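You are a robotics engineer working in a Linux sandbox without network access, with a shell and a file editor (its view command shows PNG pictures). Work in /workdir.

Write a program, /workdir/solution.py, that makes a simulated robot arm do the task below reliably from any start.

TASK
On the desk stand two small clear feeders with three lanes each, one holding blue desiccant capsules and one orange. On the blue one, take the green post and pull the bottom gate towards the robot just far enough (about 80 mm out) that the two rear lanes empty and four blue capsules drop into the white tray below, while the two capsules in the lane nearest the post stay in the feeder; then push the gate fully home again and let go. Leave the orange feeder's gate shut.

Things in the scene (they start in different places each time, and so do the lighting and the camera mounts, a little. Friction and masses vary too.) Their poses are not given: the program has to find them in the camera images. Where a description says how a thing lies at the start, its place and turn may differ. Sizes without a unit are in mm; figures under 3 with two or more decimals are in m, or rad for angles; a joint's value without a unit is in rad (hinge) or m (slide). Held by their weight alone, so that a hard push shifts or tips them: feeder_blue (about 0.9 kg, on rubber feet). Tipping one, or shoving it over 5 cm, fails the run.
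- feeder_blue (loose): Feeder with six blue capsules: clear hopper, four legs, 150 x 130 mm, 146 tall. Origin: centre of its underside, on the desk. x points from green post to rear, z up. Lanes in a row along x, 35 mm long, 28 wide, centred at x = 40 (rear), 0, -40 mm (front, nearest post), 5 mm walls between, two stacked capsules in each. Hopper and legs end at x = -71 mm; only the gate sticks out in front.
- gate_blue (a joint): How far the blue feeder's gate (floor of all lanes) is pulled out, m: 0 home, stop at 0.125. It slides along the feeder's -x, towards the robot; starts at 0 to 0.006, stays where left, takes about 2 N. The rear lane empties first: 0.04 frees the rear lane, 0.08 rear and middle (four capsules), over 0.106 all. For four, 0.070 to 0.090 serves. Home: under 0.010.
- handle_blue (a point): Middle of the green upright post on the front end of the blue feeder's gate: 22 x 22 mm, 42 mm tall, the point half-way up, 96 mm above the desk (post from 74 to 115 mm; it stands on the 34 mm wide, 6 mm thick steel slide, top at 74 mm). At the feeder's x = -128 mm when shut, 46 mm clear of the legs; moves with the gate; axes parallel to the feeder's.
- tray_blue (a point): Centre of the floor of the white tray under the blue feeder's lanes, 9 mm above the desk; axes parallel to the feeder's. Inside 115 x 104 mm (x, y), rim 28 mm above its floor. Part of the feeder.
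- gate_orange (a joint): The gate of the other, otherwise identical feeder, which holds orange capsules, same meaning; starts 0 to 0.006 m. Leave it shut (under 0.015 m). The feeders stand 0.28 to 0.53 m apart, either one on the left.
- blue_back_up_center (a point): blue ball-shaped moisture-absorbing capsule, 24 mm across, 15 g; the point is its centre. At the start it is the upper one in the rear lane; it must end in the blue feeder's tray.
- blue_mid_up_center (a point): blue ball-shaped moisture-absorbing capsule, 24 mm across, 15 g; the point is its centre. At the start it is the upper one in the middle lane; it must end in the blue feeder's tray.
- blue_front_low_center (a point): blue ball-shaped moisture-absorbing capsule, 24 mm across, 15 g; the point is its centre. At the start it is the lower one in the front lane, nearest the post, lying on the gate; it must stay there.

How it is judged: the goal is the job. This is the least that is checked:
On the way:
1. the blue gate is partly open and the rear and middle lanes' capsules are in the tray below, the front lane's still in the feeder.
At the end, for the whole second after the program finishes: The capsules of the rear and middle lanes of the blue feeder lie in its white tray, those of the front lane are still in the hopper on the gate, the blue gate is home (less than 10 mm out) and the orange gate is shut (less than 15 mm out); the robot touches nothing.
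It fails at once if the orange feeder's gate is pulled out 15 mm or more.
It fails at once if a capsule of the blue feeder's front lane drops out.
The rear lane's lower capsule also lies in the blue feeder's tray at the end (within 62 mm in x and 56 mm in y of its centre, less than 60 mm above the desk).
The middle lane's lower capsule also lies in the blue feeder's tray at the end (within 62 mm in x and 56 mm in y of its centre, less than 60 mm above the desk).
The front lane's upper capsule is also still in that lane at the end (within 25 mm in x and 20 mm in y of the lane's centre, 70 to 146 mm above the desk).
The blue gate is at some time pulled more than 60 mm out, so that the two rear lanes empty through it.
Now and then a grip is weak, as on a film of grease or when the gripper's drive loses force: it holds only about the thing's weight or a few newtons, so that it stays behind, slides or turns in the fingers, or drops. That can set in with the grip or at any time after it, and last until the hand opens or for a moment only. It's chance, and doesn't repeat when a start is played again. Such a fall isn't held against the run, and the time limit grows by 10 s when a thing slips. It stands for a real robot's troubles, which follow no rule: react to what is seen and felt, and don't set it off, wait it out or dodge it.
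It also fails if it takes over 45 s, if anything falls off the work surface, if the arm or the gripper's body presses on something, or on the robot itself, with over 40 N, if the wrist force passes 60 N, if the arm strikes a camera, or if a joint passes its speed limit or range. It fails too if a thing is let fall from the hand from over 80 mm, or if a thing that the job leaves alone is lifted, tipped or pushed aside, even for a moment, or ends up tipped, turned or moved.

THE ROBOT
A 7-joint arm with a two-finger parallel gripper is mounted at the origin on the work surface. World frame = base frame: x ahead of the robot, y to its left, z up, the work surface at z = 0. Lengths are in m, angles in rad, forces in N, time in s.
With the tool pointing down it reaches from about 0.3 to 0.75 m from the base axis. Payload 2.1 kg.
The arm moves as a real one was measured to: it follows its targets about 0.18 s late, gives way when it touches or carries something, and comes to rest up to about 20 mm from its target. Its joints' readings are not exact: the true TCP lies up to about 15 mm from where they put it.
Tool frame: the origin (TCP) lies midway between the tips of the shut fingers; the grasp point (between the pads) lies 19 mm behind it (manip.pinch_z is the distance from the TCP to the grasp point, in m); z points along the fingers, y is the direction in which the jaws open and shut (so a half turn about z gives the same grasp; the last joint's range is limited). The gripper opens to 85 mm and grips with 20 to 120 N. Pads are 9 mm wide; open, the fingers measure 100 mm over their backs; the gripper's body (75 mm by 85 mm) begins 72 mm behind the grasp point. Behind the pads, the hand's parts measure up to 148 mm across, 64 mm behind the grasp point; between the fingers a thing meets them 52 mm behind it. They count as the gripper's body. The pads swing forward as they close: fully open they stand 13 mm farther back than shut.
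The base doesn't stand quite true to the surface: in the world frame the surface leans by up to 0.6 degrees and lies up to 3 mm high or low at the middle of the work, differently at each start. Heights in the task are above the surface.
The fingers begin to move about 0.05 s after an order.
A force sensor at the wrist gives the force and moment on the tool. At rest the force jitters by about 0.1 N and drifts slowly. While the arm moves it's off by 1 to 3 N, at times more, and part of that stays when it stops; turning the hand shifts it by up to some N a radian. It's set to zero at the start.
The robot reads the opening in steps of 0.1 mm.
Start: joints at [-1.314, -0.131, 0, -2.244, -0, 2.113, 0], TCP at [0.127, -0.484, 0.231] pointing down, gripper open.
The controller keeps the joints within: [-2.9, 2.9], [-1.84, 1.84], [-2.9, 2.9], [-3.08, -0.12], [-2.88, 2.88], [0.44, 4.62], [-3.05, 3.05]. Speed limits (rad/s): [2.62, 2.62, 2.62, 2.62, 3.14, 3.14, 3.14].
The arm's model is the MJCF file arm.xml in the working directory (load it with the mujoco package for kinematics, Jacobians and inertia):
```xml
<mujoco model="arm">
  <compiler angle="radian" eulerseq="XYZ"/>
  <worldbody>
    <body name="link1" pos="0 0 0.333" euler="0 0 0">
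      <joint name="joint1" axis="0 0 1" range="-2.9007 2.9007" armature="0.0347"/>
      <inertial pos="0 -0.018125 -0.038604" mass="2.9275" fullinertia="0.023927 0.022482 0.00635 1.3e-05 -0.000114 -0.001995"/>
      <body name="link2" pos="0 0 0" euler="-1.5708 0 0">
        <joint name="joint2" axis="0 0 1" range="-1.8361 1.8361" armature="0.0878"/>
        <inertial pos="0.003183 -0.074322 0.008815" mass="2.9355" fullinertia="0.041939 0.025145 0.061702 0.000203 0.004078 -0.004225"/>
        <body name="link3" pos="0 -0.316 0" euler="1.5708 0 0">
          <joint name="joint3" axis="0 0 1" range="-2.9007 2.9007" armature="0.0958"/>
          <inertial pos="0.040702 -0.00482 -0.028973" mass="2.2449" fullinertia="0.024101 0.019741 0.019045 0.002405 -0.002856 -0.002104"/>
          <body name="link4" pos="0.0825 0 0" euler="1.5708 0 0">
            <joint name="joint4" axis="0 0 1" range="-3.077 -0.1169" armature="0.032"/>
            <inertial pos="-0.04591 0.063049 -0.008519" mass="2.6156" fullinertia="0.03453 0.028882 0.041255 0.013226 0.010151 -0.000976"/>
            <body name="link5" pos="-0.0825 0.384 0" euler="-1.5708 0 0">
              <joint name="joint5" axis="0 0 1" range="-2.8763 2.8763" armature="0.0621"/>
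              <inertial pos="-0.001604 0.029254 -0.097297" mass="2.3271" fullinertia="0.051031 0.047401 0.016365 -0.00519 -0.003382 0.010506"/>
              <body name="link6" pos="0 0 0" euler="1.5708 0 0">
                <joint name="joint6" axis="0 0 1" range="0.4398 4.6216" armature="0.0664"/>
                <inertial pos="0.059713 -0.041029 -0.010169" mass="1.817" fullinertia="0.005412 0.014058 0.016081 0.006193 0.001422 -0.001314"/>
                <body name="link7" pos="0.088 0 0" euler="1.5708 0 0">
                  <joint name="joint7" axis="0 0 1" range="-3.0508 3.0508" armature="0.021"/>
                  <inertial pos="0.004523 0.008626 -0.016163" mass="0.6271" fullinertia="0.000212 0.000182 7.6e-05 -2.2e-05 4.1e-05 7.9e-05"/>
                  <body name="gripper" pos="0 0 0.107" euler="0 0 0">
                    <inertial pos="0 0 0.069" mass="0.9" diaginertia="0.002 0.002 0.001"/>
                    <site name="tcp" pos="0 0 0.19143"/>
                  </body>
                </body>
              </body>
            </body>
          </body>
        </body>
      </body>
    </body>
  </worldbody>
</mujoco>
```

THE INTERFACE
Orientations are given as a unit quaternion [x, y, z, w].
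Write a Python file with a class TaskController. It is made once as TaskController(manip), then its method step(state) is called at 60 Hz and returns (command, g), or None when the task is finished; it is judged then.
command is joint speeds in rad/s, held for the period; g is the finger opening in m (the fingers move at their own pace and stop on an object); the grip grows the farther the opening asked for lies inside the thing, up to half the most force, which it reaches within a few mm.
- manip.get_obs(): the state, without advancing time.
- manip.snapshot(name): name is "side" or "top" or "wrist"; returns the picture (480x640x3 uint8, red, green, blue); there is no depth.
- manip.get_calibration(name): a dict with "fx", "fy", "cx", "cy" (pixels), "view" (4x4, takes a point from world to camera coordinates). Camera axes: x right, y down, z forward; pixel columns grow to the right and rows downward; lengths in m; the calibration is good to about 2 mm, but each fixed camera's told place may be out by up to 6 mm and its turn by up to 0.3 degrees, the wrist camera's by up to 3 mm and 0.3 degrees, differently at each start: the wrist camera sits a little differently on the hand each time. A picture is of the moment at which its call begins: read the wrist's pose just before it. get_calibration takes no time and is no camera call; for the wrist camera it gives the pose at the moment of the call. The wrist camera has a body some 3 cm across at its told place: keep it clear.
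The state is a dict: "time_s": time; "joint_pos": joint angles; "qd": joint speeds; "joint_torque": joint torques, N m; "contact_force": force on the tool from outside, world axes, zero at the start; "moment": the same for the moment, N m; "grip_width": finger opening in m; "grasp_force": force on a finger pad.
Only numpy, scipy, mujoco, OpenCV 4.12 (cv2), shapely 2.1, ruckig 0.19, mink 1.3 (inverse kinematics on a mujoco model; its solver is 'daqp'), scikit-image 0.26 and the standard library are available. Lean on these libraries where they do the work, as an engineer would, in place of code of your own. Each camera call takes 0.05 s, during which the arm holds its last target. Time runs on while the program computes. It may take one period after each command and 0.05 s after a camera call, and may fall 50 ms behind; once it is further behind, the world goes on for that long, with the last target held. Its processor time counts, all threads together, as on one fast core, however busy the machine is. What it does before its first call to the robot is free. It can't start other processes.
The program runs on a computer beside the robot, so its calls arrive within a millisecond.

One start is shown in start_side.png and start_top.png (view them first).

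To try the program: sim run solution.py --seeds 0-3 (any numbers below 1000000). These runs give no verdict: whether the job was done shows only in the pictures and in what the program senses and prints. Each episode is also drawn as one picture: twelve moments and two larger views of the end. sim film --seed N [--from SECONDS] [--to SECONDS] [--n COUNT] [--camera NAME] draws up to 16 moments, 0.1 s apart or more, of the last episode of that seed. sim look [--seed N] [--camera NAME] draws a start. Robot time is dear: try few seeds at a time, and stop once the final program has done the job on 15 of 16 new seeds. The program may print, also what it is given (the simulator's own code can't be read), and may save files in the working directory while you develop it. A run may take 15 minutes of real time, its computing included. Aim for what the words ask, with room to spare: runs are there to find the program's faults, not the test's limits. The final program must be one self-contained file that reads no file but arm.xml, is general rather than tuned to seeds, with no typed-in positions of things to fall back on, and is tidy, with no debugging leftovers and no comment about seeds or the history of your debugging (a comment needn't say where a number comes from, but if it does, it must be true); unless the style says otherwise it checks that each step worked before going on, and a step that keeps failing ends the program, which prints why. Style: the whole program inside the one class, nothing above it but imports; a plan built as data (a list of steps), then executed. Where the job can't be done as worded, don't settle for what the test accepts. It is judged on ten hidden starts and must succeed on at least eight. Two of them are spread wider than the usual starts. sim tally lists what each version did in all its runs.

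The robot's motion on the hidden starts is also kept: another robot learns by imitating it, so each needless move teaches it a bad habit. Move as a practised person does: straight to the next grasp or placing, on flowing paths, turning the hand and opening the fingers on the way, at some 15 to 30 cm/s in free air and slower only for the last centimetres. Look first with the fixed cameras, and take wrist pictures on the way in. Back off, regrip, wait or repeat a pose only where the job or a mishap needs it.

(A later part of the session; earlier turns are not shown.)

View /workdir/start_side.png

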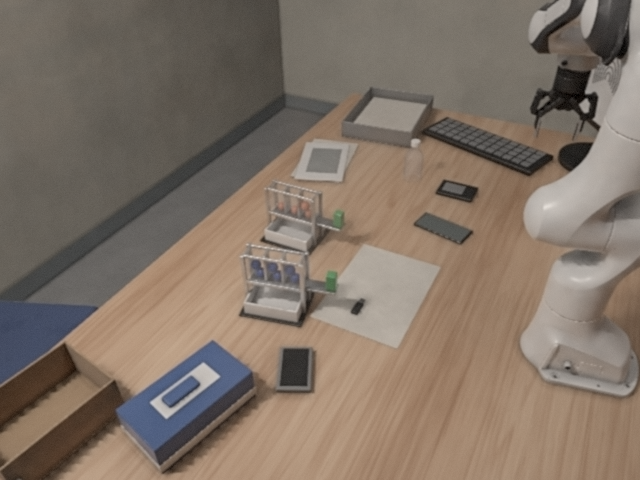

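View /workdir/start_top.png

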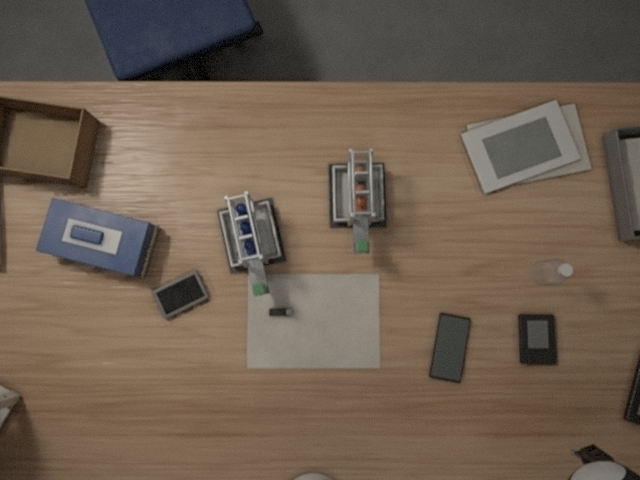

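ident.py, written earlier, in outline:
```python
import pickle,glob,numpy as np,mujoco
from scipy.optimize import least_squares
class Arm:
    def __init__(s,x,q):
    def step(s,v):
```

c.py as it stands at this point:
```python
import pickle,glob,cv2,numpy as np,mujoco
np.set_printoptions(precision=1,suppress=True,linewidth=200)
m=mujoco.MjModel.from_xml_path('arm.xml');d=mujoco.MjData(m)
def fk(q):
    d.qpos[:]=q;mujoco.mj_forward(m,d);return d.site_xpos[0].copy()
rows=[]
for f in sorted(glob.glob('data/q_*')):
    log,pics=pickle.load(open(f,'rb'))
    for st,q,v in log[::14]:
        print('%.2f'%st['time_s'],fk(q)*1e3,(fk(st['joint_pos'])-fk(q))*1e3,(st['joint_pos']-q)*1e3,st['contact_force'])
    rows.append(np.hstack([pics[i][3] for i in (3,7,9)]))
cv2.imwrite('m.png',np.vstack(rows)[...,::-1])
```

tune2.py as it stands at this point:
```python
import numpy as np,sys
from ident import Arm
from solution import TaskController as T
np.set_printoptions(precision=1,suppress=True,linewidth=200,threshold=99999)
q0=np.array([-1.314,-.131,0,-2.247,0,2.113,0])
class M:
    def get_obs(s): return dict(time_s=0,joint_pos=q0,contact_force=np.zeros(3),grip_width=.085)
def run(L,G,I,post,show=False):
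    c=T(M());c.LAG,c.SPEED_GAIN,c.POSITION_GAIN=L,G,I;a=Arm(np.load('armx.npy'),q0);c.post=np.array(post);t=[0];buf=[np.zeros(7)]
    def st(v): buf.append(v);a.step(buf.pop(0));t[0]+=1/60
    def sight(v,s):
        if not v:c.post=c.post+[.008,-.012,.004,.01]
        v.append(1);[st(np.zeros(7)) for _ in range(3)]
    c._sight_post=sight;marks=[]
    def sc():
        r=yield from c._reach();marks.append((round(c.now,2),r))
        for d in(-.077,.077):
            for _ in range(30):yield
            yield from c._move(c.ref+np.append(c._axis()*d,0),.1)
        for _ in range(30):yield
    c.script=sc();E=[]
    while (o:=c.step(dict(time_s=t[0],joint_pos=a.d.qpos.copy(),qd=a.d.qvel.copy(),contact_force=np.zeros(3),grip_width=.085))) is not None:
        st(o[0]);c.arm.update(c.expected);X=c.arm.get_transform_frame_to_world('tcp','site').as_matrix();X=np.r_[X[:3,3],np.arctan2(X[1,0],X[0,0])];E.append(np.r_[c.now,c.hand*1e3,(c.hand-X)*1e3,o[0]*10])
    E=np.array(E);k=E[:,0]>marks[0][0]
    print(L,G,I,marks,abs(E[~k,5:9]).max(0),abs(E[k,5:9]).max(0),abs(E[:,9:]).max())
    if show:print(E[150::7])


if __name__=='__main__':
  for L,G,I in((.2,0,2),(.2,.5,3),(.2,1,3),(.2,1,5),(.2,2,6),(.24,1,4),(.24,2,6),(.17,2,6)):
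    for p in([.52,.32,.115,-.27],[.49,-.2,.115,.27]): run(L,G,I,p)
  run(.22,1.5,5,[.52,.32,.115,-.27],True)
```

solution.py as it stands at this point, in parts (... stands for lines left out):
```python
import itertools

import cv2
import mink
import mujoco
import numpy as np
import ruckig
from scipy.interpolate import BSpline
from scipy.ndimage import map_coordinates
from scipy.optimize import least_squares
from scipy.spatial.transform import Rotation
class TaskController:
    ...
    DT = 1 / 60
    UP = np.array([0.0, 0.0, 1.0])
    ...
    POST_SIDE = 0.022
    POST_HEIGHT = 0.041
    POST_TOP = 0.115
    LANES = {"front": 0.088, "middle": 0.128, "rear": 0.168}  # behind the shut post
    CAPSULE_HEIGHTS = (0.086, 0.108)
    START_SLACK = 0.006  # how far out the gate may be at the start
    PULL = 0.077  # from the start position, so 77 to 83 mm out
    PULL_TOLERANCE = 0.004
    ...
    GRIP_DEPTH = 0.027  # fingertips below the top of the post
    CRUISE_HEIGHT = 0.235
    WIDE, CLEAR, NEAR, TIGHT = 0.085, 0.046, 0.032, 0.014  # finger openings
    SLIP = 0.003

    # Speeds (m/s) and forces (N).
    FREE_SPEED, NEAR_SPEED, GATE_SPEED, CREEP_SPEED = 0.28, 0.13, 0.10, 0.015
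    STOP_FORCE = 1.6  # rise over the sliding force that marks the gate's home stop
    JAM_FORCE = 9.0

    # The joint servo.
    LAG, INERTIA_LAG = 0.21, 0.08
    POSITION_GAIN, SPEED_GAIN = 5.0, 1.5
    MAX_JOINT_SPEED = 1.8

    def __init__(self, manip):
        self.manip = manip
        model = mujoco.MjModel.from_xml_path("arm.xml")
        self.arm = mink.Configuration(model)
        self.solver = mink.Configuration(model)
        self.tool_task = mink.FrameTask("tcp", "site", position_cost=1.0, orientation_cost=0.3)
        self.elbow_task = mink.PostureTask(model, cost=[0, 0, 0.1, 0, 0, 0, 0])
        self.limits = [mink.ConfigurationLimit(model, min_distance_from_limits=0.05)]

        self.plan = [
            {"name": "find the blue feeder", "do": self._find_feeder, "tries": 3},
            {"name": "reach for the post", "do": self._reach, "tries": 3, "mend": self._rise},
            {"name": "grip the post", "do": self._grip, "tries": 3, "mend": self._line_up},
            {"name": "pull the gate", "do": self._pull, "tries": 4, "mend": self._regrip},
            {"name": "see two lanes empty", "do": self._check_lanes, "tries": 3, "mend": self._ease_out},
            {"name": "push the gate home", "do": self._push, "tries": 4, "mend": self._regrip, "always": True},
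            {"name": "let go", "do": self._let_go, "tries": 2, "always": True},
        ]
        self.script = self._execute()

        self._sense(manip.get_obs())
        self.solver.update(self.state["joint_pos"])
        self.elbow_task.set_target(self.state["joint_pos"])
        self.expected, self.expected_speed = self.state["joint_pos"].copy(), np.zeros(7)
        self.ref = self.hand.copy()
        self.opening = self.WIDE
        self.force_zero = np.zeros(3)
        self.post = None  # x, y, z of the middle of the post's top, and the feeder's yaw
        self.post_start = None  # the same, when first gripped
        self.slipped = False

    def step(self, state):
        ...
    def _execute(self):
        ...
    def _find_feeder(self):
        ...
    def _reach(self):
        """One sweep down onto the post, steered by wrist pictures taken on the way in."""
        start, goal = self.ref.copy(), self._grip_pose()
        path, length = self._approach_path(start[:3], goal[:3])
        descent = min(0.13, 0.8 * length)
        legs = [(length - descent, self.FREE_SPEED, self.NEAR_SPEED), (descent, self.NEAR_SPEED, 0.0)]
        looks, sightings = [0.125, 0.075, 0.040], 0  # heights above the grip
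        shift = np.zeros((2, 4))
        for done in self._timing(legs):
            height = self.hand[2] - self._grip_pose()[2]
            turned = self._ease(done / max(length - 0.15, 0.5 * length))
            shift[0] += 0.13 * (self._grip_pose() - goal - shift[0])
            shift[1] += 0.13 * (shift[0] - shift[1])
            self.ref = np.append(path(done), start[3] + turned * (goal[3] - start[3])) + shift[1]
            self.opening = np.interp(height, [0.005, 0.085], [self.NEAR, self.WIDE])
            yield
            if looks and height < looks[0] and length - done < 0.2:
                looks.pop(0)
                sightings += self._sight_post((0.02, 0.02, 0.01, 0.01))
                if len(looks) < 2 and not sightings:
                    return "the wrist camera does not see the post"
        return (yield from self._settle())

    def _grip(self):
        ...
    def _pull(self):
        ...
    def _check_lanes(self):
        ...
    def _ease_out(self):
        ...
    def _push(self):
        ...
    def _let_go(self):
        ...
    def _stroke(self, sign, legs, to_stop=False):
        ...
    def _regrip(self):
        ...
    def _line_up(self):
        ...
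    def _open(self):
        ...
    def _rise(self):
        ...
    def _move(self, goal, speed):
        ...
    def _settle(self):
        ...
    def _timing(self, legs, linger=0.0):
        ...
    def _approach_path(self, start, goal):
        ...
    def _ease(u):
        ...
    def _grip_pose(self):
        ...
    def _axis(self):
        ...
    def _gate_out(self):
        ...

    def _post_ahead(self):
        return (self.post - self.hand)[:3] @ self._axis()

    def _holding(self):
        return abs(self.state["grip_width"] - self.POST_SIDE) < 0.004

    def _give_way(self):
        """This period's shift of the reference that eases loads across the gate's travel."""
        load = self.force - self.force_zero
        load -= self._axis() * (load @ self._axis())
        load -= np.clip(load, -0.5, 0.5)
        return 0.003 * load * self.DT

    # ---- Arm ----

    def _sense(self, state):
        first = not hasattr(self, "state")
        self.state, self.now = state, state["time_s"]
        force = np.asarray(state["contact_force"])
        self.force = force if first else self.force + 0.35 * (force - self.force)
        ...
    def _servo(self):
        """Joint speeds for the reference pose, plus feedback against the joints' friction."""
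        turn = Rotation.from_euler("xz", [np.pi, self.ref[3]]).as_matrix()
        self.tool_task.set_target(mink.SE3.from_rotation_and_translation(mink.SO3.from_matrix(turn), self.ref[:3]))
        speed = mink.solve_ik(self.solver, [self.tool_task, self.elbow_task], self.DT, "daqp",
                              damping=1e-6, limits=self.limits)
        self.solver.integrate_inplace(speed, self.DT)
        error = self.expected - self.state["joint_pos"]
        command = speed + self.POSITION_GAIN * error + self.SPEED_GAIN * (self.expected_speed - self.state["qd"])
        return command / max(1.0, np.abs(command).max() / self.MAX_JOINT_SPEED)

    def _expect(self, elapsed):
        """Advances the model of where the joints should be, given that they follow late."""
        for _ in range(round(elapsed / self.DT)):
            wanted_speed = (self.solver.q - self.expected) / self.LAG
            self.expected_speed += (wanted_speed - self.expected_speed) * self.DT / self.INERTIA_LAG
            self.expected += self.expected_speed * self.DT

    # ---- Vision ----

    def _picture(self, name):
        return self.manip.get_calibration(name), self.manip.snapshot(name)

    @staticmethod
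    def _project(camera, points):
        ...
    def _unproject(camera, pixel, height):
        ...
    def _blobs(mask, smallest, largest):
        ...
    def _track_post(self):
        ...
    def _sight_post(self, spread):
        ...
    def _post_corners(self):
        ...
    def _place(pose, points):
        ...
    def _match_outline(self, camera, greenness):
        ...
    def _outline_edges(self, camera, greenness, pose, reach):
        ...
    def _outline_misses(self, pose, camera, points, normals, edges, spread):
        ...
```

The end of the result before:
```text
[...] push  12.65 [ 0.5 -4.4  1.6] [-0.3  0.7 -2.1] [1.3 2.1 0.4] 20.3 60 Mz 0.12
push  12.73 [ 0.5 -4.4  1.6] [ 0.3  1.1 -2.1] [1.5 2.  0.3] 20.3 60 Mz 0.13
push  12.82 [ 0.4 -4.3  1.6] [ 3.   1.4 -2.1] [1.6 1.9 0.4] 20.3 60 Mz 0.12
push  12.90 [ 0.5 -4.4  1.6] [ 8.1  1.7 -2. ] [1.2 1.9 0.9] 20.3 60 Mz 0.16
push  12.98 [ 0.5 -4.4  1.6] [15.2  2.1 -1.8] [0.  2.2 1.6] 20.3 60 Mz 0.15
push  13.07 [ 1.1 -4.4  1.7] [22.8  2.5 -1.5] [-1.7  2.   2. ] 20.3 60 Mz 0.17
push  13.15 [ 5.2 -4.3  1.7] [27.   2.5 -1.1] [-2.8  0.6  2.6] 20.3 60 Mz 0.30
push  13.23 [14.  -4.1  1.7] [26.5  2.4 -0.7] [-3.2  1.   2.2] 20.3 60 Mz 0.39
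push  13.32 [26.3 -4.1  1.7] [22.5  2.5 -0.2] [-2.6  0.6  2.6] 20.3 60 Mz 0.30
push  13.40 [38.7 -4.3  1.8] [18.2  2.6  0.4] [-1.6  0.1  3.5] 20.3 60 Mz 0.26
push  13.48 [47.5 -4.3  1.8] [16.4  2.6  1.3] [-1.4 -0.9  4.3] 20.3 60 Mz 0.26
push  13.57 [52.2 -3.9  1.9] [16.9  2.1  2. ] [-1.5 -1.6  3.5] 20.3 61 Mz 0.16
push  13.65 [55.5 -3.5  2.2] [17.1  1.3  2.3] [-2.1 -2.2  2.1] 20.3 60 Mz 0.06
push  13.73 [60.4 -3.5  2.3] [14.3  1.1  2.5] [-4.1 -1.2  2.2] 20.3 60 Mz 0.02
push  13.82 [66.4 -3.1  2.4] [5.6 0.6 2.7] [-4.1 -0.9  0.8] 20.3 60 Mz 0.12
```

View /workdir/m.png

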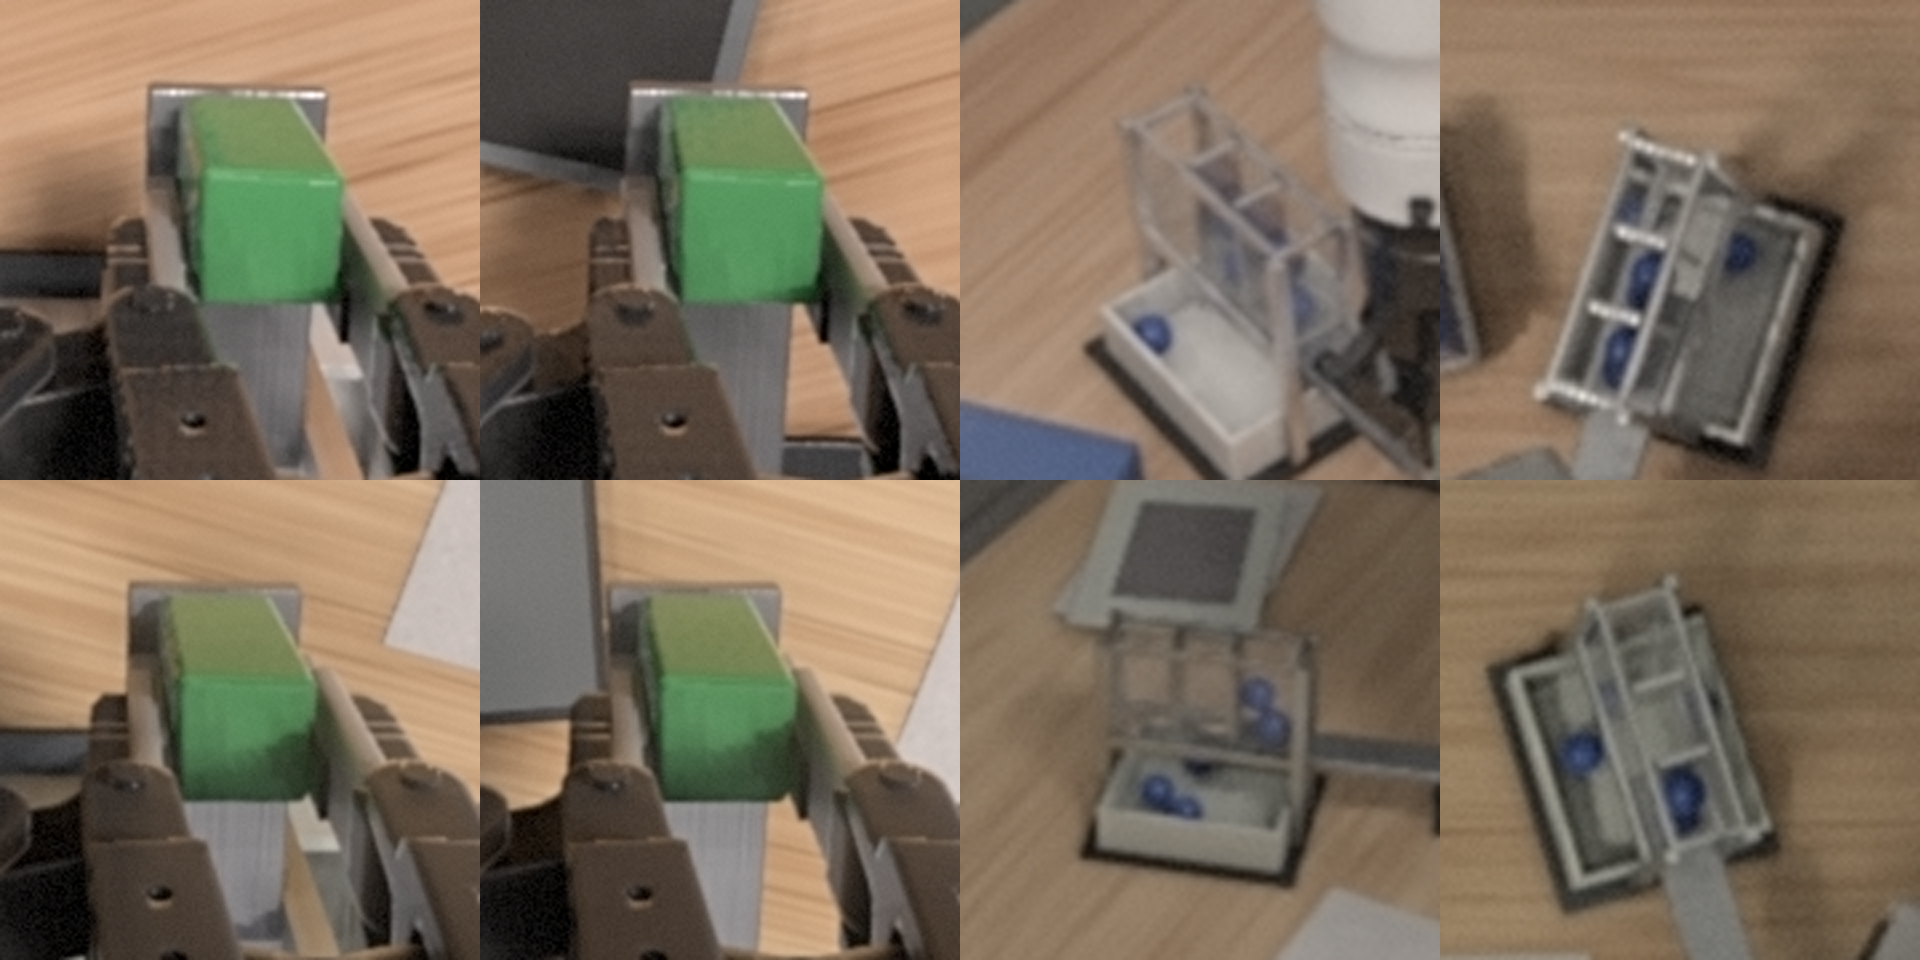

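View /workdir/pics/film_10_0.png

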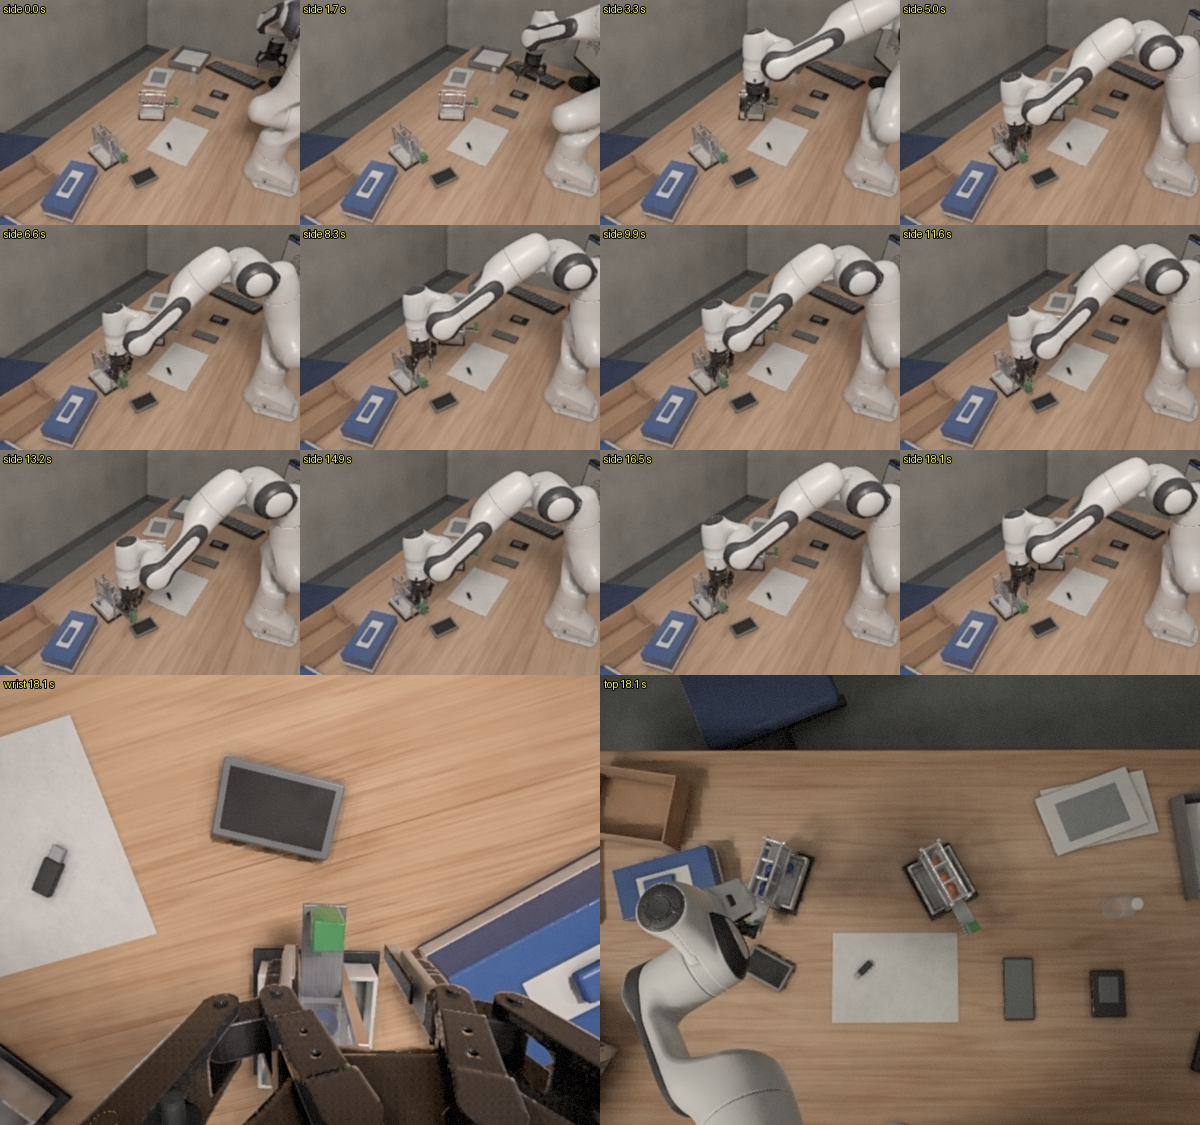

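```bash
cd /workdir; cat > e.py <<'E'
import pickle,glob,numpy as np,cv2
from solution import TaskController as T
np.set_printoptions(precision=1,suppress=True,linewidth=200)
def PM(c): return np.array([[c['fx'],0,c['cx']],[0,c['fy'],c['cy']],[0,0,1]])@c['view'][:3]
for f in sorted(glob.glob('data/q_*')):
    log,pics=pickle.load(open(f,'rb'))
    for i,j in((7,9),(9,11),(3,7)):
        a,b=pics[i],pics[j];s=cv2.SIFT_create(contrastThreshold=.01);mk=np.zeros((480,640),'u1');mk[:270]=1
        k1,d1=s.detectAndCompute(a[3],mk);k2,d2=s.detectAndCompute(b[3],mk)
        m=[x for x,y in cv2.BFMatcher().knnMatch(d1,d2,2) if x.distance<.7*y.distance]
        X=cv2.triangulatePoints(PM(a[2]),PM(b[2]),np.array([k1[x.queryIdx].pt for x in m]).T,np.array([k2[x.trainIdx].pt for x in m]).T);X=X[:3]/X[3]
        print(i,j,len(m),np.percentile(X[2],[10,25,50,75,90])*1e3)
L,P=pickle.load(open('data/r_505_-216.pkl','rb'))
for l in L[205:222]: print(l[0][:5],'%.2f'%l[1],l[2]*1e3,l[4],'%.1f %.0f'%(l[5]*1e3,l[6]))
rows=[]
for f in('r_534_312','r_505_-216'):
    L,P=pickle.load(open(f'data/{f}.pkl','rb'));t=[p for p in P if p[0]=='top'];q=t[1][5]
    u=T._project(t[1][3],np.r_[q[:2]+.2*np.r_[np.cos(q[3]),np.sin(q[3])],.07]).astype(int)
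    c=[cv2.resize(p[4][u[1]-60:u[1]+60,u[0]-60:u[0]+60],(600,600),interpolation=cv2.INTER_CUBIC) for p in t]
    w=[p for p in P if p[1].startswith('grip')][0]
    rows.append(np.hstack(c+[cv2.resize(w[4][240:340,300:400],(600,600),interpolation=cv2.INTER_CUBIC)]))
cv2.imwrite('m.png',np.vstack(rows)[...,::-1])
E
python e.py; sim film --seed 0 --from 6.5 --to 6.7 --n 1 --camera wrist
```

View /workdir/m.png

```text
7 9 90 [-3.5  0.7  4.6  8.6 23.5]
9 11 80 [ 0.8  3.5  6.4 10.6 24.6]
3 7 94 [ 4.3 12.  25.7 41.1 60.4]
7 9 87 [  0.4   1.9   4.8  11.6 101.7]
9 11 76 [ -1.4   0.    1.6   4.8 302.9]
3 7 90 [-62.2 -18.3   1.8  23.4 265. ]
reach 3.63 [ 2.2 -2.4 14.7] [2.5 4.7 0.7] 42.0 0
reach 3.65 [ 2.1 -2.  12.8] [2.4 4.9 0.6] 41.5 0
reach 3.67 [ 2.  -1.5 10.8] [2.3 5.  0.6] 40.7 0
reach 3.68 [ 1.7 -1.1  8.7] [2.3 5.1 0.3] 39.8 0
reach 3.70 [ 1.4 -0.7  6.5] [ 2.3  5.1 -0. ] 38.8 0
reach 3.72 [ 1.1 -0.3  4.3] [ 2.3  5.2 -0. ] 37.7 0
reach 3.73 [ 0.8 -0.   2.1] [ 2.4  5.3 -0.3] 36.4 0
reach 3.75 [ 0.4  0.3 -0. ] [ 2.6  5.3 -0.5] 35.2 0
reach 3.77 [ 0.1  0.5 -2. ] [ 2.4  5.5 -0.8] 33.6 0
reach 3.78 [-0.2  0.6 -3.7] [ 2.3  5.5 -0.9] 32.5 0
reach 3.80 [-0.4  0.7 -5.1] [ 2.3  5.4 -1.2] 32.1 0
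reach 3.82 [-0.5  0.8 -6.3] [ 2.5  5.3 -1.4] 32.0 0
reach 3.83 [-0.5  0.7 -7.2] [ 2.4  4.8 -1.5] 32.0 1
reach 3.85 [-0.3  0.5 -7.6] [ 2.   4.8 -0.1] 32.0 3
reach 3.87 [-0.3  0.3 -7.6] [1.6 5.5 0.8] 32.0 2
reach 3.88 [-0.3  0.2 -7.3] [1.6 5.4 0.3] 32.0 0
reach 3.90 [-0.  -0.1 -6.8] [ 1.6  5.4 -0.1] 32.0 0
picture: /workdir/pics/part_0_0.png
```

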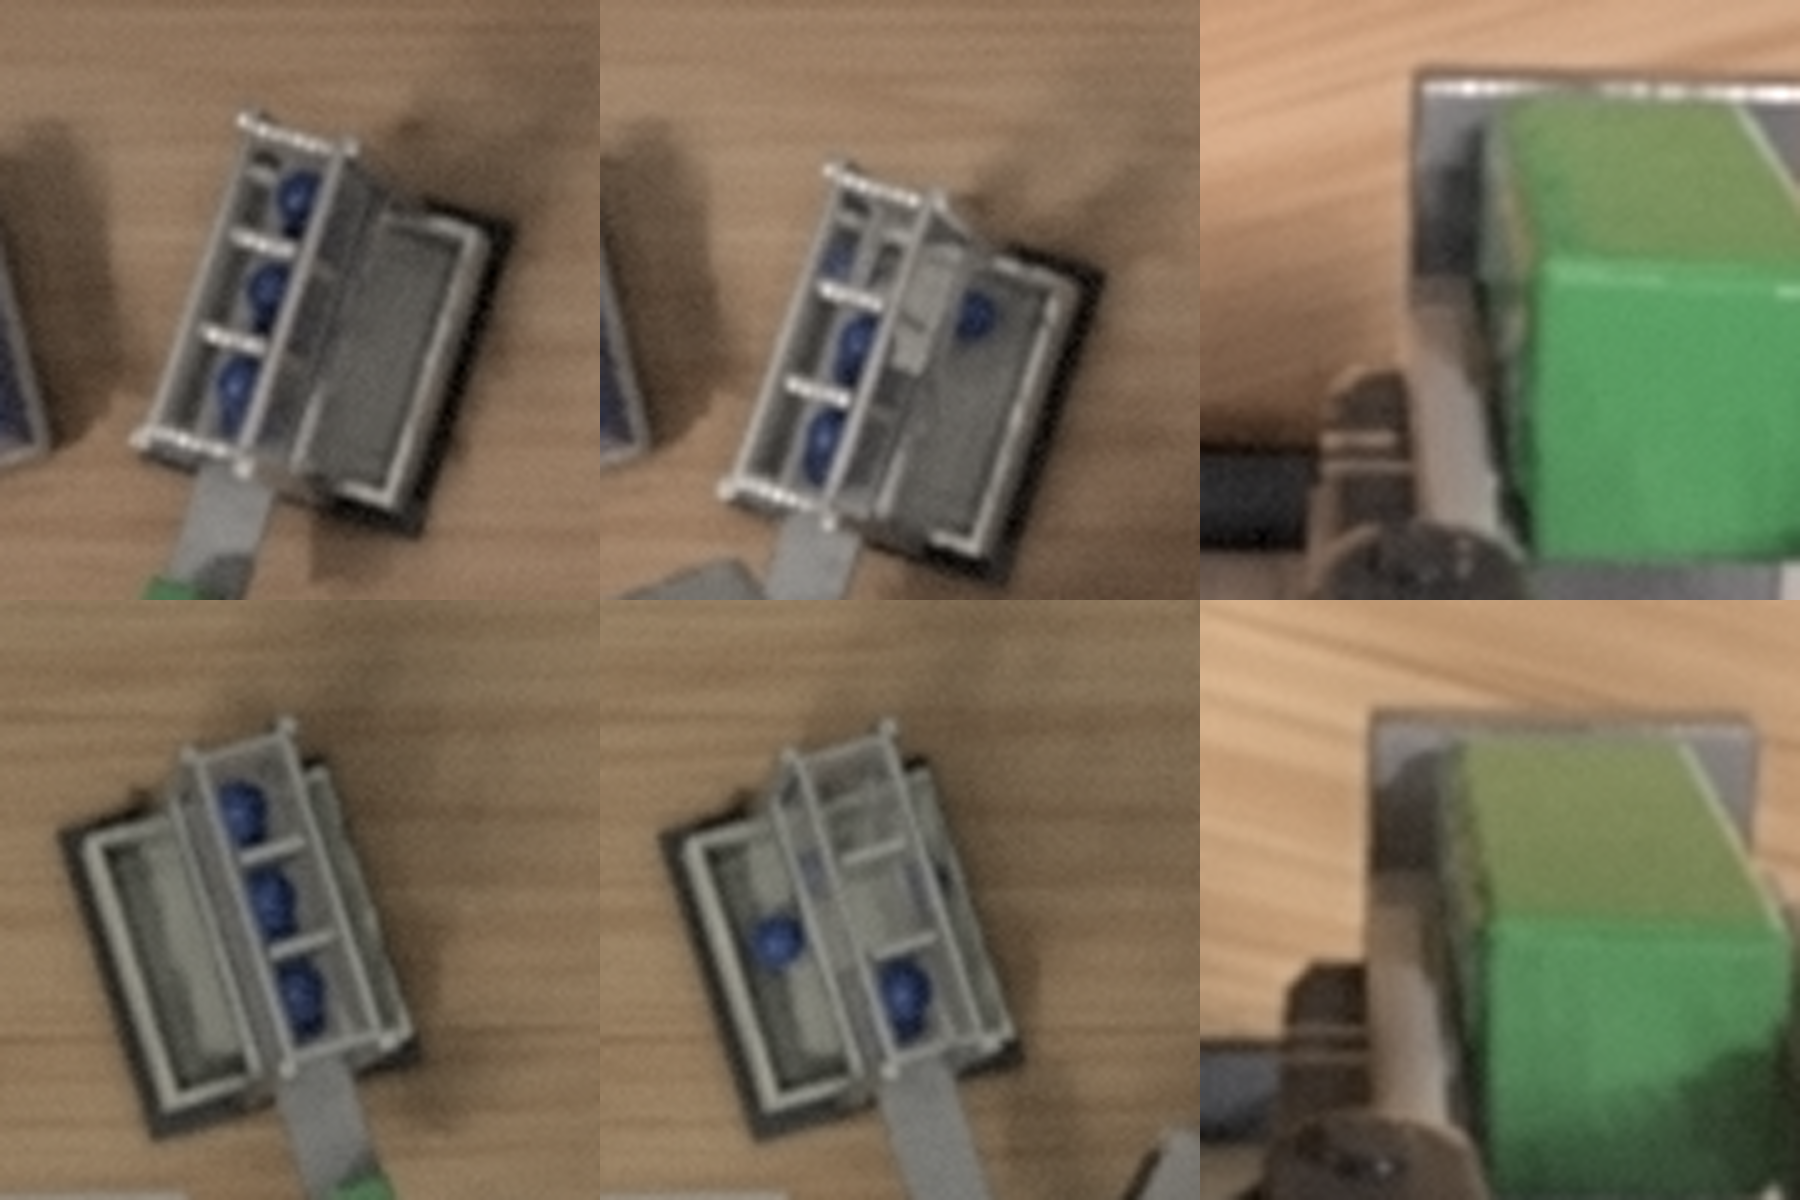

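```bash
cd /workdir; cat > ident.py <<'E'
import pickle,glob,numpy as np,mujoco
from scipy.optimize import least_squares
np.set_printoptions(precision=3,suppress=True,linewidth=200)
class Arm:
    def __init__(s,x,q):
        s.m=mujoco.MjModel.from_xml_path('arm.xml');s.d=mujoco.MjData(s.m);s.m.opt.gravity[:]=0
        s.x=x=np.exp(x);s.d.qpos[:]=q;s.t=q.copy();s.env=None;s.F=np.zeros(3);s.H=[q.copy()]*60;s.m.dof_armature[:]+=x[14];mujoco.mj_forward(s.m,s.d)
    def step(s,v):
        m,d,x=s.m,s.d,s.x;h=1/240
        for _ in range(4):
            s.t=s.t+v*h;s.H=[s.t]+s.H[:-1];k=min(x[13]/h,57);i=int(k);t=s.H[i]*(1-k+i)+s.H[i+1]*(k-i)
            mujoco.mj_forward(m,d);J=np.zeros((6,7));mujoco.mj_jac(m,d,J[:3],J[3:],d.xpos[-1],m.nbody-1)
            K=J.T@np.diag([x[0]]*3+[x[1]]*3)@J+np.diag([40,30,50,25,35,25,10])*x[2]
            B=J.T@np.diag([x[3]]*3+[x[4]]*3)@J+np.diag([4,6,5,5,3,2,1])*x[5]
            M=np.zeros((7,7));mujoco.mj_fullM(m,d,M)
            mujoco.mj_jacSite(m,d,J[:3],J[3:],0)
            if s.env: s.F=s.env(d.site_xpos[0],J[:3]@d.qvel)
            B=B+np.diag(x[6:13]/(np.abs(d.qvel)+.001))
            d.qvel[:]=np.linalg.solve(M+h*B,M@d.qvel+h*(K@(t-d.qpos)-d.qfrc_bias+J[:3].T@s.F));d.qpos[:]+=h*d.qvel
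def res(x,logs,rl):
    r=[]
    for log in logs:
        a=Arm(x,log[0][0]['joint_pos']);t=log[0][0]['time_s']
        for st,q,v in log:
            while t<st['time_s']-.008:a.step(np.zeros(7));t+=1/60
            r.append(a.d.qpos-st['joint_pos']);a.step(v);t+=1/60
    r=[np.ravel(r)*1e3]
    for L in rl:
        a=Arm(x,logs[0][0][0]['joint_pos']);t=L[0][1];e=[]
        for l in L:
            while t<l[1]-.008:a.step(np.zeros(7));t+=1/60
            e.append(a.d.site_xpos[0]-l[9][:3]);a.step(l[7]);t+=1/60
        e=np.array(e);r+=[np.ravel(e)*2e3,np.ravel(np.diff(e,axis=0))*60e3]
    return np.concatenate(r)
if __name__=='__main__':
    logs=[pickle.load(open(f,'rb'))[0] for f in sorted(glob.glob('data/q_*'))]
    rl=[[l for l in pickle.load(open(f'data/{f}.pkl','rb'))[0] if l[1]<T] for f,T in(('r_534_312',5.6),('r_505_-216',4.4))]
    x=np.log([400,15,1,37,2,1,.6,.8,.6,.9,.6,.3,.4,.02,.05]);print(res(x,logs,rl).std())
    o=least_squares(res,x,args=(logs,rl),max_nfev=25,diff_step=1e-3);print(np.exp(o.x),o.fun.std(),o.fun[-600:].std());np.save('armx.npy',o.x)
E
time OMP_NUM_THREADS=1 python ident.py
```

```text
11.337382978677255
[417.424  11.133   0.812  40.056   1.58    0.767   0.593   0.994   0.708   1.158   0.759   0.305   0.432   0.064   0.   ] 4.676696464457909 3.707500180899606

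real	0m47.581s
user	0m47.451s
sys	0m0.116s
```

```bash
cd /workdir; python - <<'E'
s=open('solution.py').read()
def R(a,b):
    global s
    assert a in s,a
    s=s.replace(a,b)
a=s.index("        error = self.expected - self.state");b=s.index("    # ---- Vision")
s=s[:a]+'''        feedback = (self.POSITION_GAIN * (self.expected - self.state["joint_pos"])
                    + self.SPEED_GAIN * (self.expected_speed - self.state["qd"]))
        if self.guided:
            feedback = self._give_way(feedback)
        command = speed + feedback
        return command / max(1.0, np.abs(command).max() / self.MAX_JOINT_SPEED)

    def _give_way(self, feedback):
        """Across the gate's travel the hand follows the force, so the feeder is not lifted or turned."""
        jacobian = np.zeros((6, 7))
        mujoco.mj_jacSite(self.arm.model, self.arm.data, jacobian[:3], jacobian[3:], 0)
        across = np.eye(3) - np.outer(self._axis(), self._axis())
        load = self.force - self.force_zero - self.LEAN * self.UP
        change = across @ (self.YIELD * load - jacobian[:3] @ feedback)
        return feedback + np.linalg.pinv(jacobian)[:, :3] @ change

    def _expect(self, elapsed):
        """Advances the model of where the joints should be, given that they follow late."""
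        for _ in range(round(elapsed / self.DT)):
            self.sent.append(self.solver.q)
            wanted_speed = (self.sent[0] - self.expected) / self.LAG
            self.expected_speed += (wanted_speed - self.expected_speed) * self.DT / self.INERTIA_LAG
            self.expected += self.expected_speed * self.DT

'''+s[b:]
a=s.index("    def _give_way(self):");b=s.index("    # ---- Arm")
s=s[:a]+s[b:]
R("import itertools","import collections\nimport itertools")
R("        self.ref = self.hand.copy()\n","        self.sent = collections.deque([self.solver.q], maxlen=round(self.DELAY / self.DT))\n        self.ref = self.hand.copy()\n        self.guided = False\n")
R("    LAG, INERTIA_LAG = 0.21, 0.08","    DELAY, LAG, INERTIA_LAG = 0.067, 0.14, 0.07\n    YIELD, LEAN = 0.008, 0.5")
R("[0.125, 0.075, 0.040]","[0.115, 0.055]")
R("len(looks) < 2 and not","not looks and not")
open('solution.py','w').write(s)
s=open('tune2.py').read()
s=s[:s.index('if __name')].replace("buf=[np.zeros(7)]","buf=[]")
s+='''
if __name__=='__main__':
  for L,G,I in((.14,0,2),(.14,0,3),(.14,.3,2),(.14,.3,3),(.14,.6,3),(.14,.6,4),(.17,.3,3),(.11,.3,3),(.14,1.5,5)):
    for p in([.52,.32,.115,-.27],[.49,-.2,.115,.27]): run(L,G,I,p)
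  run(.14,.4,3,[.49,-.2,.115,.27],True)
'''
open('tune2.py','w').write(s)
E
OMP_NUM_THREADS=1 python tune2.py | head -50
cat > tune3.py <<'E'
import numpy as np,sys
from ident import Arm
from solution import TaskController as T
np.set_printoptions(precision=1,suppress=True,linewidth=200,threshold=9999)
q0=np.array([-1.314,-.131,0,-2.247,0,2.113,0])
class M:
    def get_obs(s): return dict(time_s=0,joint_pos=q0,contact_force=np.zeros(3),grip_width=.085)
def run(Y,V,post,show=False,G=.4,I=3):
    c=T(M());c.YIELD,c.SPEED_GAIN,c.POSITION_GAIN,c.LEAN=Y,G,I,0;a=Arm(np.load('armx.npy'),q0);c.post=np.array(post);t=[0];E=[]
    c._sight_post=lambda s:True
    ax=np.array([np.cos(post[3]+.03),np.sin(post[3]+.03),.02]);P=np.eye(3)-np.outer(ax,ax);B=np.array([ax,np.cross([0,0,1],ax),[0,0,1]])
    def sc():
        yield from c._reach()
        p0=a.d.site_xpos[0].copy()+[0,.0005,0];a.env=lambda p,v:-P@(4000*(p-p0)+60*v)-2*ax*np.tanh(v@ax/.005);c.guided=True
        for d in(-.077,.077):
            for _ in range(25):yield
            yield from c._move(c.ref+np.append(c._axis()*d,0),V)
        for _ in range(40):yield
    c.script=sc()
    while (o:=c.step(dict(time_s=t[0],joint_pos=a.d.qpos.copy(),qd=a.d.qvel.copy(),contact_force=a.F,grip_width=.085))) is not None:
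        a.step(o[0]);t[0]+=1/60
        if a.env:E.append(np.r_[c.now,B@(c.hand-c._grip_pose())[:3]*1e3,B@a.F])
    E=np.array(E);print(Y,V,post,E[:,5:].min(0),E[:,5:].max(0),E[:,5:].std(0),E[:,1].min())
    if show:print(E[::6])
for V in(.1,.06):
  for Y in(0,.003,.006,.012,.02):
    for p in([.52,.32,.115,-.27],[.49,-.2,.115,.27]): run(Y,V,p)
E
OMP_NUM_THREADS=1 python tune3.py
```

```text
0 0.1 [0.52, 0.32, 0.115, -0.27] [-2.7 -3.1] [4.2 2.8] [2.2 1.1] -78.23030173642633
0 0.1 [0.49, -0.2, 0.115, 0.27] [-3.2 -2.2] [1.6 3.6] [1.4 1.2] -78.55478284359182
0.003 0.1 [0.52, 0.32, 0.115, -0.27] [-1.9 -3.9] [3.8 1.7] [1.5 1.1] -78.23214913435082
0.003 0.1 [0.49, -0.2, 0.115, 0.27] [-2.7 -3.6] [1.6 3.5] [0.9 1.3] -78.67685467218266
0.006 0.1 [0.52, 0.32, 0.115, -0.27] [-1.5 -3.8] [3.5 1.8] [1.1 1. ] -78.1791424784179
0.006 0.1 [0.49, -0.2, 0.115, 0.27] [-2.5 -4.1] [1.6 3.5] [0.8 1.3] -78.62055258479533
0.012 0.1 [0.52, 0.32, 0.115, -0.27] [-1.3 -3.9] [3.4 3. ] [0.9 1.1] -78.11758080861836
0.012 0.1 [0.49, -0.2, 0.115, 0.27] [-2.4 -4.2] [1.6 4.1] [0.7 1.5] -78.60613145975816
0.02 0.1 [0.52, 0.32, 0.115, -0.27] [-1.9 -3. ] [3.9 4.3] [1.  1.5] -78.46098383809489
0.02 0.1 [0.49, -0.2, 0.115, 0.27] [-3.3 -7.8] [4.4 8. ] [1.8 3.9] -79.86375593683415
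0 0.06 [0.52, 0.32, 0.115, -0.27] [-2.2 -2.7] [3.7 2.4] [2.1 1. ] -78.85073631493303
0 0.06 [0.49, -0.2, 0.115, 0.27] [-3.3 -1.8] [1.6 3.5] [1.4 1. ] -79.18473372021869
0.003 0.06 [0.52, 0.32, 0.115, -0.27] [-1.4 -3.4] [3.9 1.5] [1.2 0.9] -78.89170691212792
0.003 0.06 [0.49, -0.2, 0.115, 0.27] [-2.5 -2.9] [1.6 3.5] [0.8 1.1] -79.32905471908728
0.006 0.06 [0.52, 0.32, 0.115, -0.27] [-1.1 -3.1] [3.3 1.5] [0.9 0.7] -78.92736133860095
0.006 0.06 [0.49, -0.2, 0.115, 0.27] [-2.1 -3. ] [1.6 3.5] [0.6 1. ] -79.36936942480503
0.012 0.06 [0.52, 0.32, 0.115, -0.27] [-1.  -3.3] [2.9 2.2] [0.7 0.8] -78.97904687525129
0.012 0.06 [0.49, -0.2, 0.115, 0.27] [-2.2 -3.8] [1.6 3.5] [0.6 1.2] -79.29389125538404
0.02 0.06 [0.52, 0.32, 0.115, -0.27] [-2.2 -4.8] [3.1 5.5] [1.1 1.9] -79.09292471556795
0.02 0.06 [0.49, -0.2, 0.115, 0.27] [ -7.4 -14.6] [ 8.8 16. ] [3.4 6.7] -80.67394116111218
Traceback (most recent call last):
  File "/workdir/tune2.py", line 32, in <module>
    for p in([.52,.32,.115,-.27],[.49,-.2,.115,.27]): run(L,G,I,p)
                                                      ~~~^^^^^^^^^
  File "/workdir/tune2.py", line 22, in run
    while (o:=c.step(dict(time_s=t[0],joint_pos=a.d.qpos.copy(),qd=a.d.qvel.copy(),contact_force=np.zeros(3),grip_width=.085))) is not None:
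              ~~~~~~^^^^^^^^^^^^^^^^^^^^^^^^^^^^^^^^^^^^^^^^^^^^^^^^^^^^^^^^^^^^^^^^^^^^^^^^^^^^^^^^^^^^^^^^^^^^^^^^^^^^^^^^^^
  File "/workdir/solution.py", line 90, in step
    next(self.script)
    ~~~~^^^^^^^^^^^^^
  File "/workdir/tune2.py", line 16, in sc
    r=yield from c._reach();marks.append((round(c.now,2),r))
      ^^^^^^^^^^^^^^^^^^^^^
  File "/workdir/solution.py", line 160, in _reach
    sightings += self._sight_post((0.02, 0.02, 0.01, 0.01))
                 ~~~~~~~~~~~~~~~~^^^^^^^^^^^^^^^^^^^^^^^^^^
TypeError: run.<locals>.sight() missing 1 required positional argument: 's'
```

```bash
cd /workdir; python - <<'E'
s=open('solution.py').read()
def R(a,b):
    global s
    assert a in s,a
    s=s.replace(a,b)
R("""        if self.guided:
            feedback = self._give_way(feedback)
        command = speed + feedback
""","""        jacobian = np.zeros((6, 7))
        mujoco.mj_jacSite(self.arm.model, self.arm.data, jacobian[:3], jacobian[3:], 0)
        if self.guided:
            feedback = self._give_way(feedback, jacobian)
        command = speed + feedback + self._take_up_friction(speed, jacobian)
""")
R("""    def _give_way(self, feedback):""",'''    def _take_up_friction(self, speed, jacobian):
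        """Extra speed that winds the arm's spring up against friction when a joint changes direction."""
        change = (np.sign(speed) - self.wound) * np.minimum(np.abs(speed) / self.WIND_SPEED, 1.0) * self.WIND_RATE
        self.wound += change * self.DT
        flange = np.zeros((6, 7))
        mujoco.mj_jacBody(self.arm.model, self.arm.data, flange[:3], flange[3:], self.arm.model.body("gripper").id)
        stiffness = flange.T @ np.diag(self.HAND_STIFFNESS) @ flange + np.diag(self.JOINT_STIFFNESS)
        return np.linalg.solve(stiffness, self.FRICTION * change)

    def _give_way(self, feedback, jacobian):''')
R("""        jacobian = np.zeros((6, 7))
        mujoco.mj_jacSite(self.arm.model, self.arm.data, jacobian[:3], jacobian[3:], 0)
        across""","        across")
R("        self.guided = False\n","        self.guided = False\n        self.wound = np.zeros(7)\n")
R("    YIELD,","""    WIND_SPEED, WIND_RATE = 0.02, 10.0
    HAND_STIFFNESS = (420, 420, 420, 11, 11, 11)
    JOINT_STIFFNESS = (32, 24, 40, 20, 28, 20, 8)
    FRICTION = np.array([0.59, 0.99, 0.71, 1.16, 0.76, 0.30, 0.43])
    YIELD,""")
open('solution.py','w').write(s)
s=open('tune2.py').read()
s=s.replace("def sight(v,s):","v=[]\n    def sight(s):").replace("for _ in range(3)]\n","for _ in range(3)];return True\n").replace("def run(L,G,I,post,show=False):","def run(L,G,I,post,show=False,f=0):").replace("c=T(M());","c=T(M());c.FRICTION=c.FRICTION*f;").replace("print(L,G","print(f,L,G")
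s=s[:s.index('if __name')]+'''
for f in (0,.8):
  for L,G,I in((.14,0,2),(.14,.3,2),(.14,.5,3),(.11,.3,2),(.11,.5,3)):
    for p in([.52,.32,.115,-.27],[.49,-.2,.115,.27]): run(L,G,I,p,f=f)
'''
open('tune2.py','w').write(s)
s=open('tune3.py').read()
s=s.replace("G=.4,I=3):","G=.3,I=2,f=0,ws=.02):").replace("c=T(M());","c=T(M());c.FRICTION=c.FRICTION*f;c.WIND_SPEED=ws;").replace("print(Y,V","print(f,ws,Y,V")
s=s[:s.index('for V in')]+'''
for f,ws in((0,.02),(.5,.02),(.8,.02),(.8,.005),(1,.02),(1.3,.02)):
  for Y in(.002,.005):
    for p in([.52,.32,.115,-.27],[.49,-.2,.115,.27]): run(Y,.08,p,f=f,ws=ws)
'''
open('tune3.py','w').write(s)
E
export OMP_NUM_THREADS=1; python tune2.py >t2.txt & python tune3.py; wait; cat t2.txt
```

```text
0 0.02 0.002 0.08 [0.52, 0.32, 0.115, -0.27] [-1. -4.] [4.2 0.8] [1.3 0.8] -78.87588912400724
0 0.02 0.002 0.08 [0.49, -0.2, 0.115, 0.27] [-3.  -3.4] [1.4 2.6] [1.  1.1] -78.81701929014032
0 0.02 0.005 0.08 [0.52, 0.32, 0.115, -0.27] [-1.1 -3.5] [3.6 1.1] [1.  0.8] -78.83119020998096
0 0.02 0.005 0.08 [0.49, -0.2, 0.115, 0.27] [-2.4 -3.4] [1.4 2.6] [0.7 1. ] -78.84068043311
0.5 0.02 0.002 0.08 [0.52, 0.32, 0.115, -0.27] [-1.3 -1.9] [2.5 2. ] [1.1 0.8] -78.90080729875538
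0.5 0.02 0.002 0.08 [0.49, -0.2, 0.115, 0.27] [-2.4 -1.8] [1.5 3. ] [0.9 1.1] -78.77569130272633
0.5 0.02 0.005 0.08 [0.52, 0.32, 0.115, -0.27] [-1.  -1.5] [2. 2.] [0.8 0.7] -78.8630817429522
0.5 0.02 0.005 0.08 [0.49, -0.2, 0.115, 0.27] [-1.8 -1.7] [1.5 3. ] [0.6 1. ] -78.80137933252806
0.8 0.02 0.002 0.08 [0.52, 0.32, 0.115, -0.27] [-1.  -1.2] [2.  2.3] [0.9 0.9] -78.99916496238166
0.8 0.02 0.002 0.08 [0.49, -0.2, 0.115, 0.27] [-2.1 -1.7] [1.5 3. ] [0.8 1.3] -78.81043127486103
0.8 0.02 0.005 0.08 [0.52, 0.32, 0.115, -0.27] [-0.8 -2. ] [1.6 2.3] [0.6 0.8] -78.95616576899037
0.8 0.02 0.005 0.08 [0.49, -0.2, 0.115, 0.27] [-1.6 -2.4] [1.5 3. ] [0.6 1. ] -78.82492575955257
0.8 0.005 0.002 0.08 [0.52, 0.32, 0.115, -0.27] [-1.2 -1.2] [2.  2.2] [1.  0.9] -79.02300404352066
0.8 0.005 0.002 0.08 [0.49, -0.2, 0.115, 0.27] [-2.1 -1.6] [1.5 3. ] [0.8 1.3] -78.80949181916768
0.8 0.005 0.005 0.08 [0.52, 0.32, 0.115, -0.27] [-1. -2.] [1.5 2.2] [0.7 0.8] -78.9902379658791
0.8 0.005 0.005 0.08 [0.49, -0.2, 0.115, 0.27] [-1.6 -2.5] [1.5 3. ] [0.6 1. ] -78.84090358941677
1 0.02 0.002 0.08 [0.52, 0.32, 0.115, -0.27] [-0.8 -1.8] [1.6 2.4] [0.8 1.1] -79.05953889780784
1 0.02 0.002 0.08 [0.49, -0.2, 0.115, 0.27] [-2.  -2.1] [1.5 2.9] [0.8 1.4] -78.84716324989475
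1 0.02 0.005 0.08 [0.52, 0.32, 0.115, -0.27] [-0.7 -2.6] [1.4 2.4] [0.6 0.9] -79.01362675365145
1 0.02 0.005 0.08 [0.49, -0.2, 0.115, 0.27] [-1.5 -3.1] [1.5 2.9] [0.6 1.1] -78.85256620006498
1.3 0.02 0.002 0.08 [0.52, 0.32, 0.115, -0.27] [-0.5 -2.8] [1.3 2.4] [0.6 1.4] -79.14157038923585
1.3 0.02 0.002 0.08 [0.49, -0.2, 0.115, 0.27] [-1.9 -3.1] [1.5 2.7] [0.8 1.7] -78.80772699045912
1.3 0.02 0.005 0.08 [0.52, 0.32, 0.115, -0.27] [-0.6 -3.5] [1.2 2.4] [0.5 1.1] -79.09262387303268
1.3 0.02 0.005 0.08 [0.49, -0.2, 0.115, 0.27] [-1.4 -3.9] [1.5 2.7] [0.6 1.3] -78.8064955396058
0 0.14 0 2 [(6.37, None)] [12.3  9.2  5.4 25.6] [ 9.   2.9  4.5 29.8] 7.9481870845481515
0 0.14 0 2 [(4.93, None)] [10.   7.8  3.9 47.5] [ 9.6  2.2  5.  30.2] 10.57184943552489
0 0.14 0.3 2 [(6.65, None)] [10.8  7.9  3.4 25.3] [ 8.4  2.6  4.9 25.8] 7.932736192450712
0 0.14 0.3 2 [(5.17, 'the hand does not get to the post')] [ 7.7  6.9  2.2 39.1] [ 9.   2.2  5.3 26.2] 10.277488060990315
0 0.14 0.5 3 [(5.25, None)] [ 9.4  7.   3.8 23.9] [ 7.1  3.   5.  23.4] 7.93655373431851
0 0.14 0.5 3 [(3.7, None)] [ 6.4  5.9  2.3 37.4] [ 7.6  1.6  5.2 22.8] 10.239142804031358
0 0.11 0.3 2 [(6.58, None)] [13.3 10.4  3.7 26.3] [10.2  2.4  4.6 25.3] 8.03233536235975
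0 0.11 0.3 2 [(4.85, None)] [ 9.5  8.7  3.4 59.1] [10.3  1.4  5.1 26. ] 10.683807772753791
0 0.11 0.5 3 [(5.22, None)] [11.2  9.   4.2 24. ] [ 8.1  2.7  4.5 23.5] 8.016978660021648
0 0.11 0.5 3 [(4.98, None)] [ 7.7  7.5  3.  54.1] [ 8.1  1.4  4.5 21.9] 10.69484421509335
0.8 0.14 0 2 [(5.22, None)] [3.9 3.4 4.3 6.8] [2.9 2.8 2.3 6. ] 7.920179859228055
0.8 0.14 0 2 [(3.65, None)] [ 4.2  3.6  2.4 21.3] [ 2.9  1.8  2.8 27.8] 10.083856169260933
0.8 0.14 0.3 2 [(5.22, None)] [3.7 3.  4.1 5.7] [2.9 2.3 1.4 5.3] 7.909808310613502
0.8 0.14 0.3 2 [(3.65, None)] [ 3.   3.3  2.2 17.5] [2.9 1.8 1.8 8.7] 10.03130083707294
0.8 0.14 0.5 3 [(5.23, None)] [3.3 2.6 3.4 6. ] [2.2 2.2 1.6 4.4] 7.910710515884698
0.8 0.14 0.5 3 [(3.65, None)] [ 2.6  2.6  2.3 18. ] [3.  1.6 1.8 4.5] 10.088409070030373
0.8 0.11 0.3 2 [(6.73, 'the hand does not get to the post')] [6.3 5.6 3.7 9.2] [4.  2.  2.2 6.7] 8.008973564739467
0.8 0.11 0.3 2 [(5.17, 'the hand does not get to the post')] [ 5.2  3.7  3.3 38. ] [ 4.   2.4  2.4 21.7] 10.42899402316837
0.8 0.11 0.5 3 [(6.2, None)] [5.3 4.7 3.2 7.2] [3.2 1.9 2.  8. ] 7.988298997968938
0.8 0.11 0.5 3 [(3.65, None)] [ 4.2  3.2  3.1 35. ] [5.3 1.1 2.2 5.6] 10.524919051901886
```

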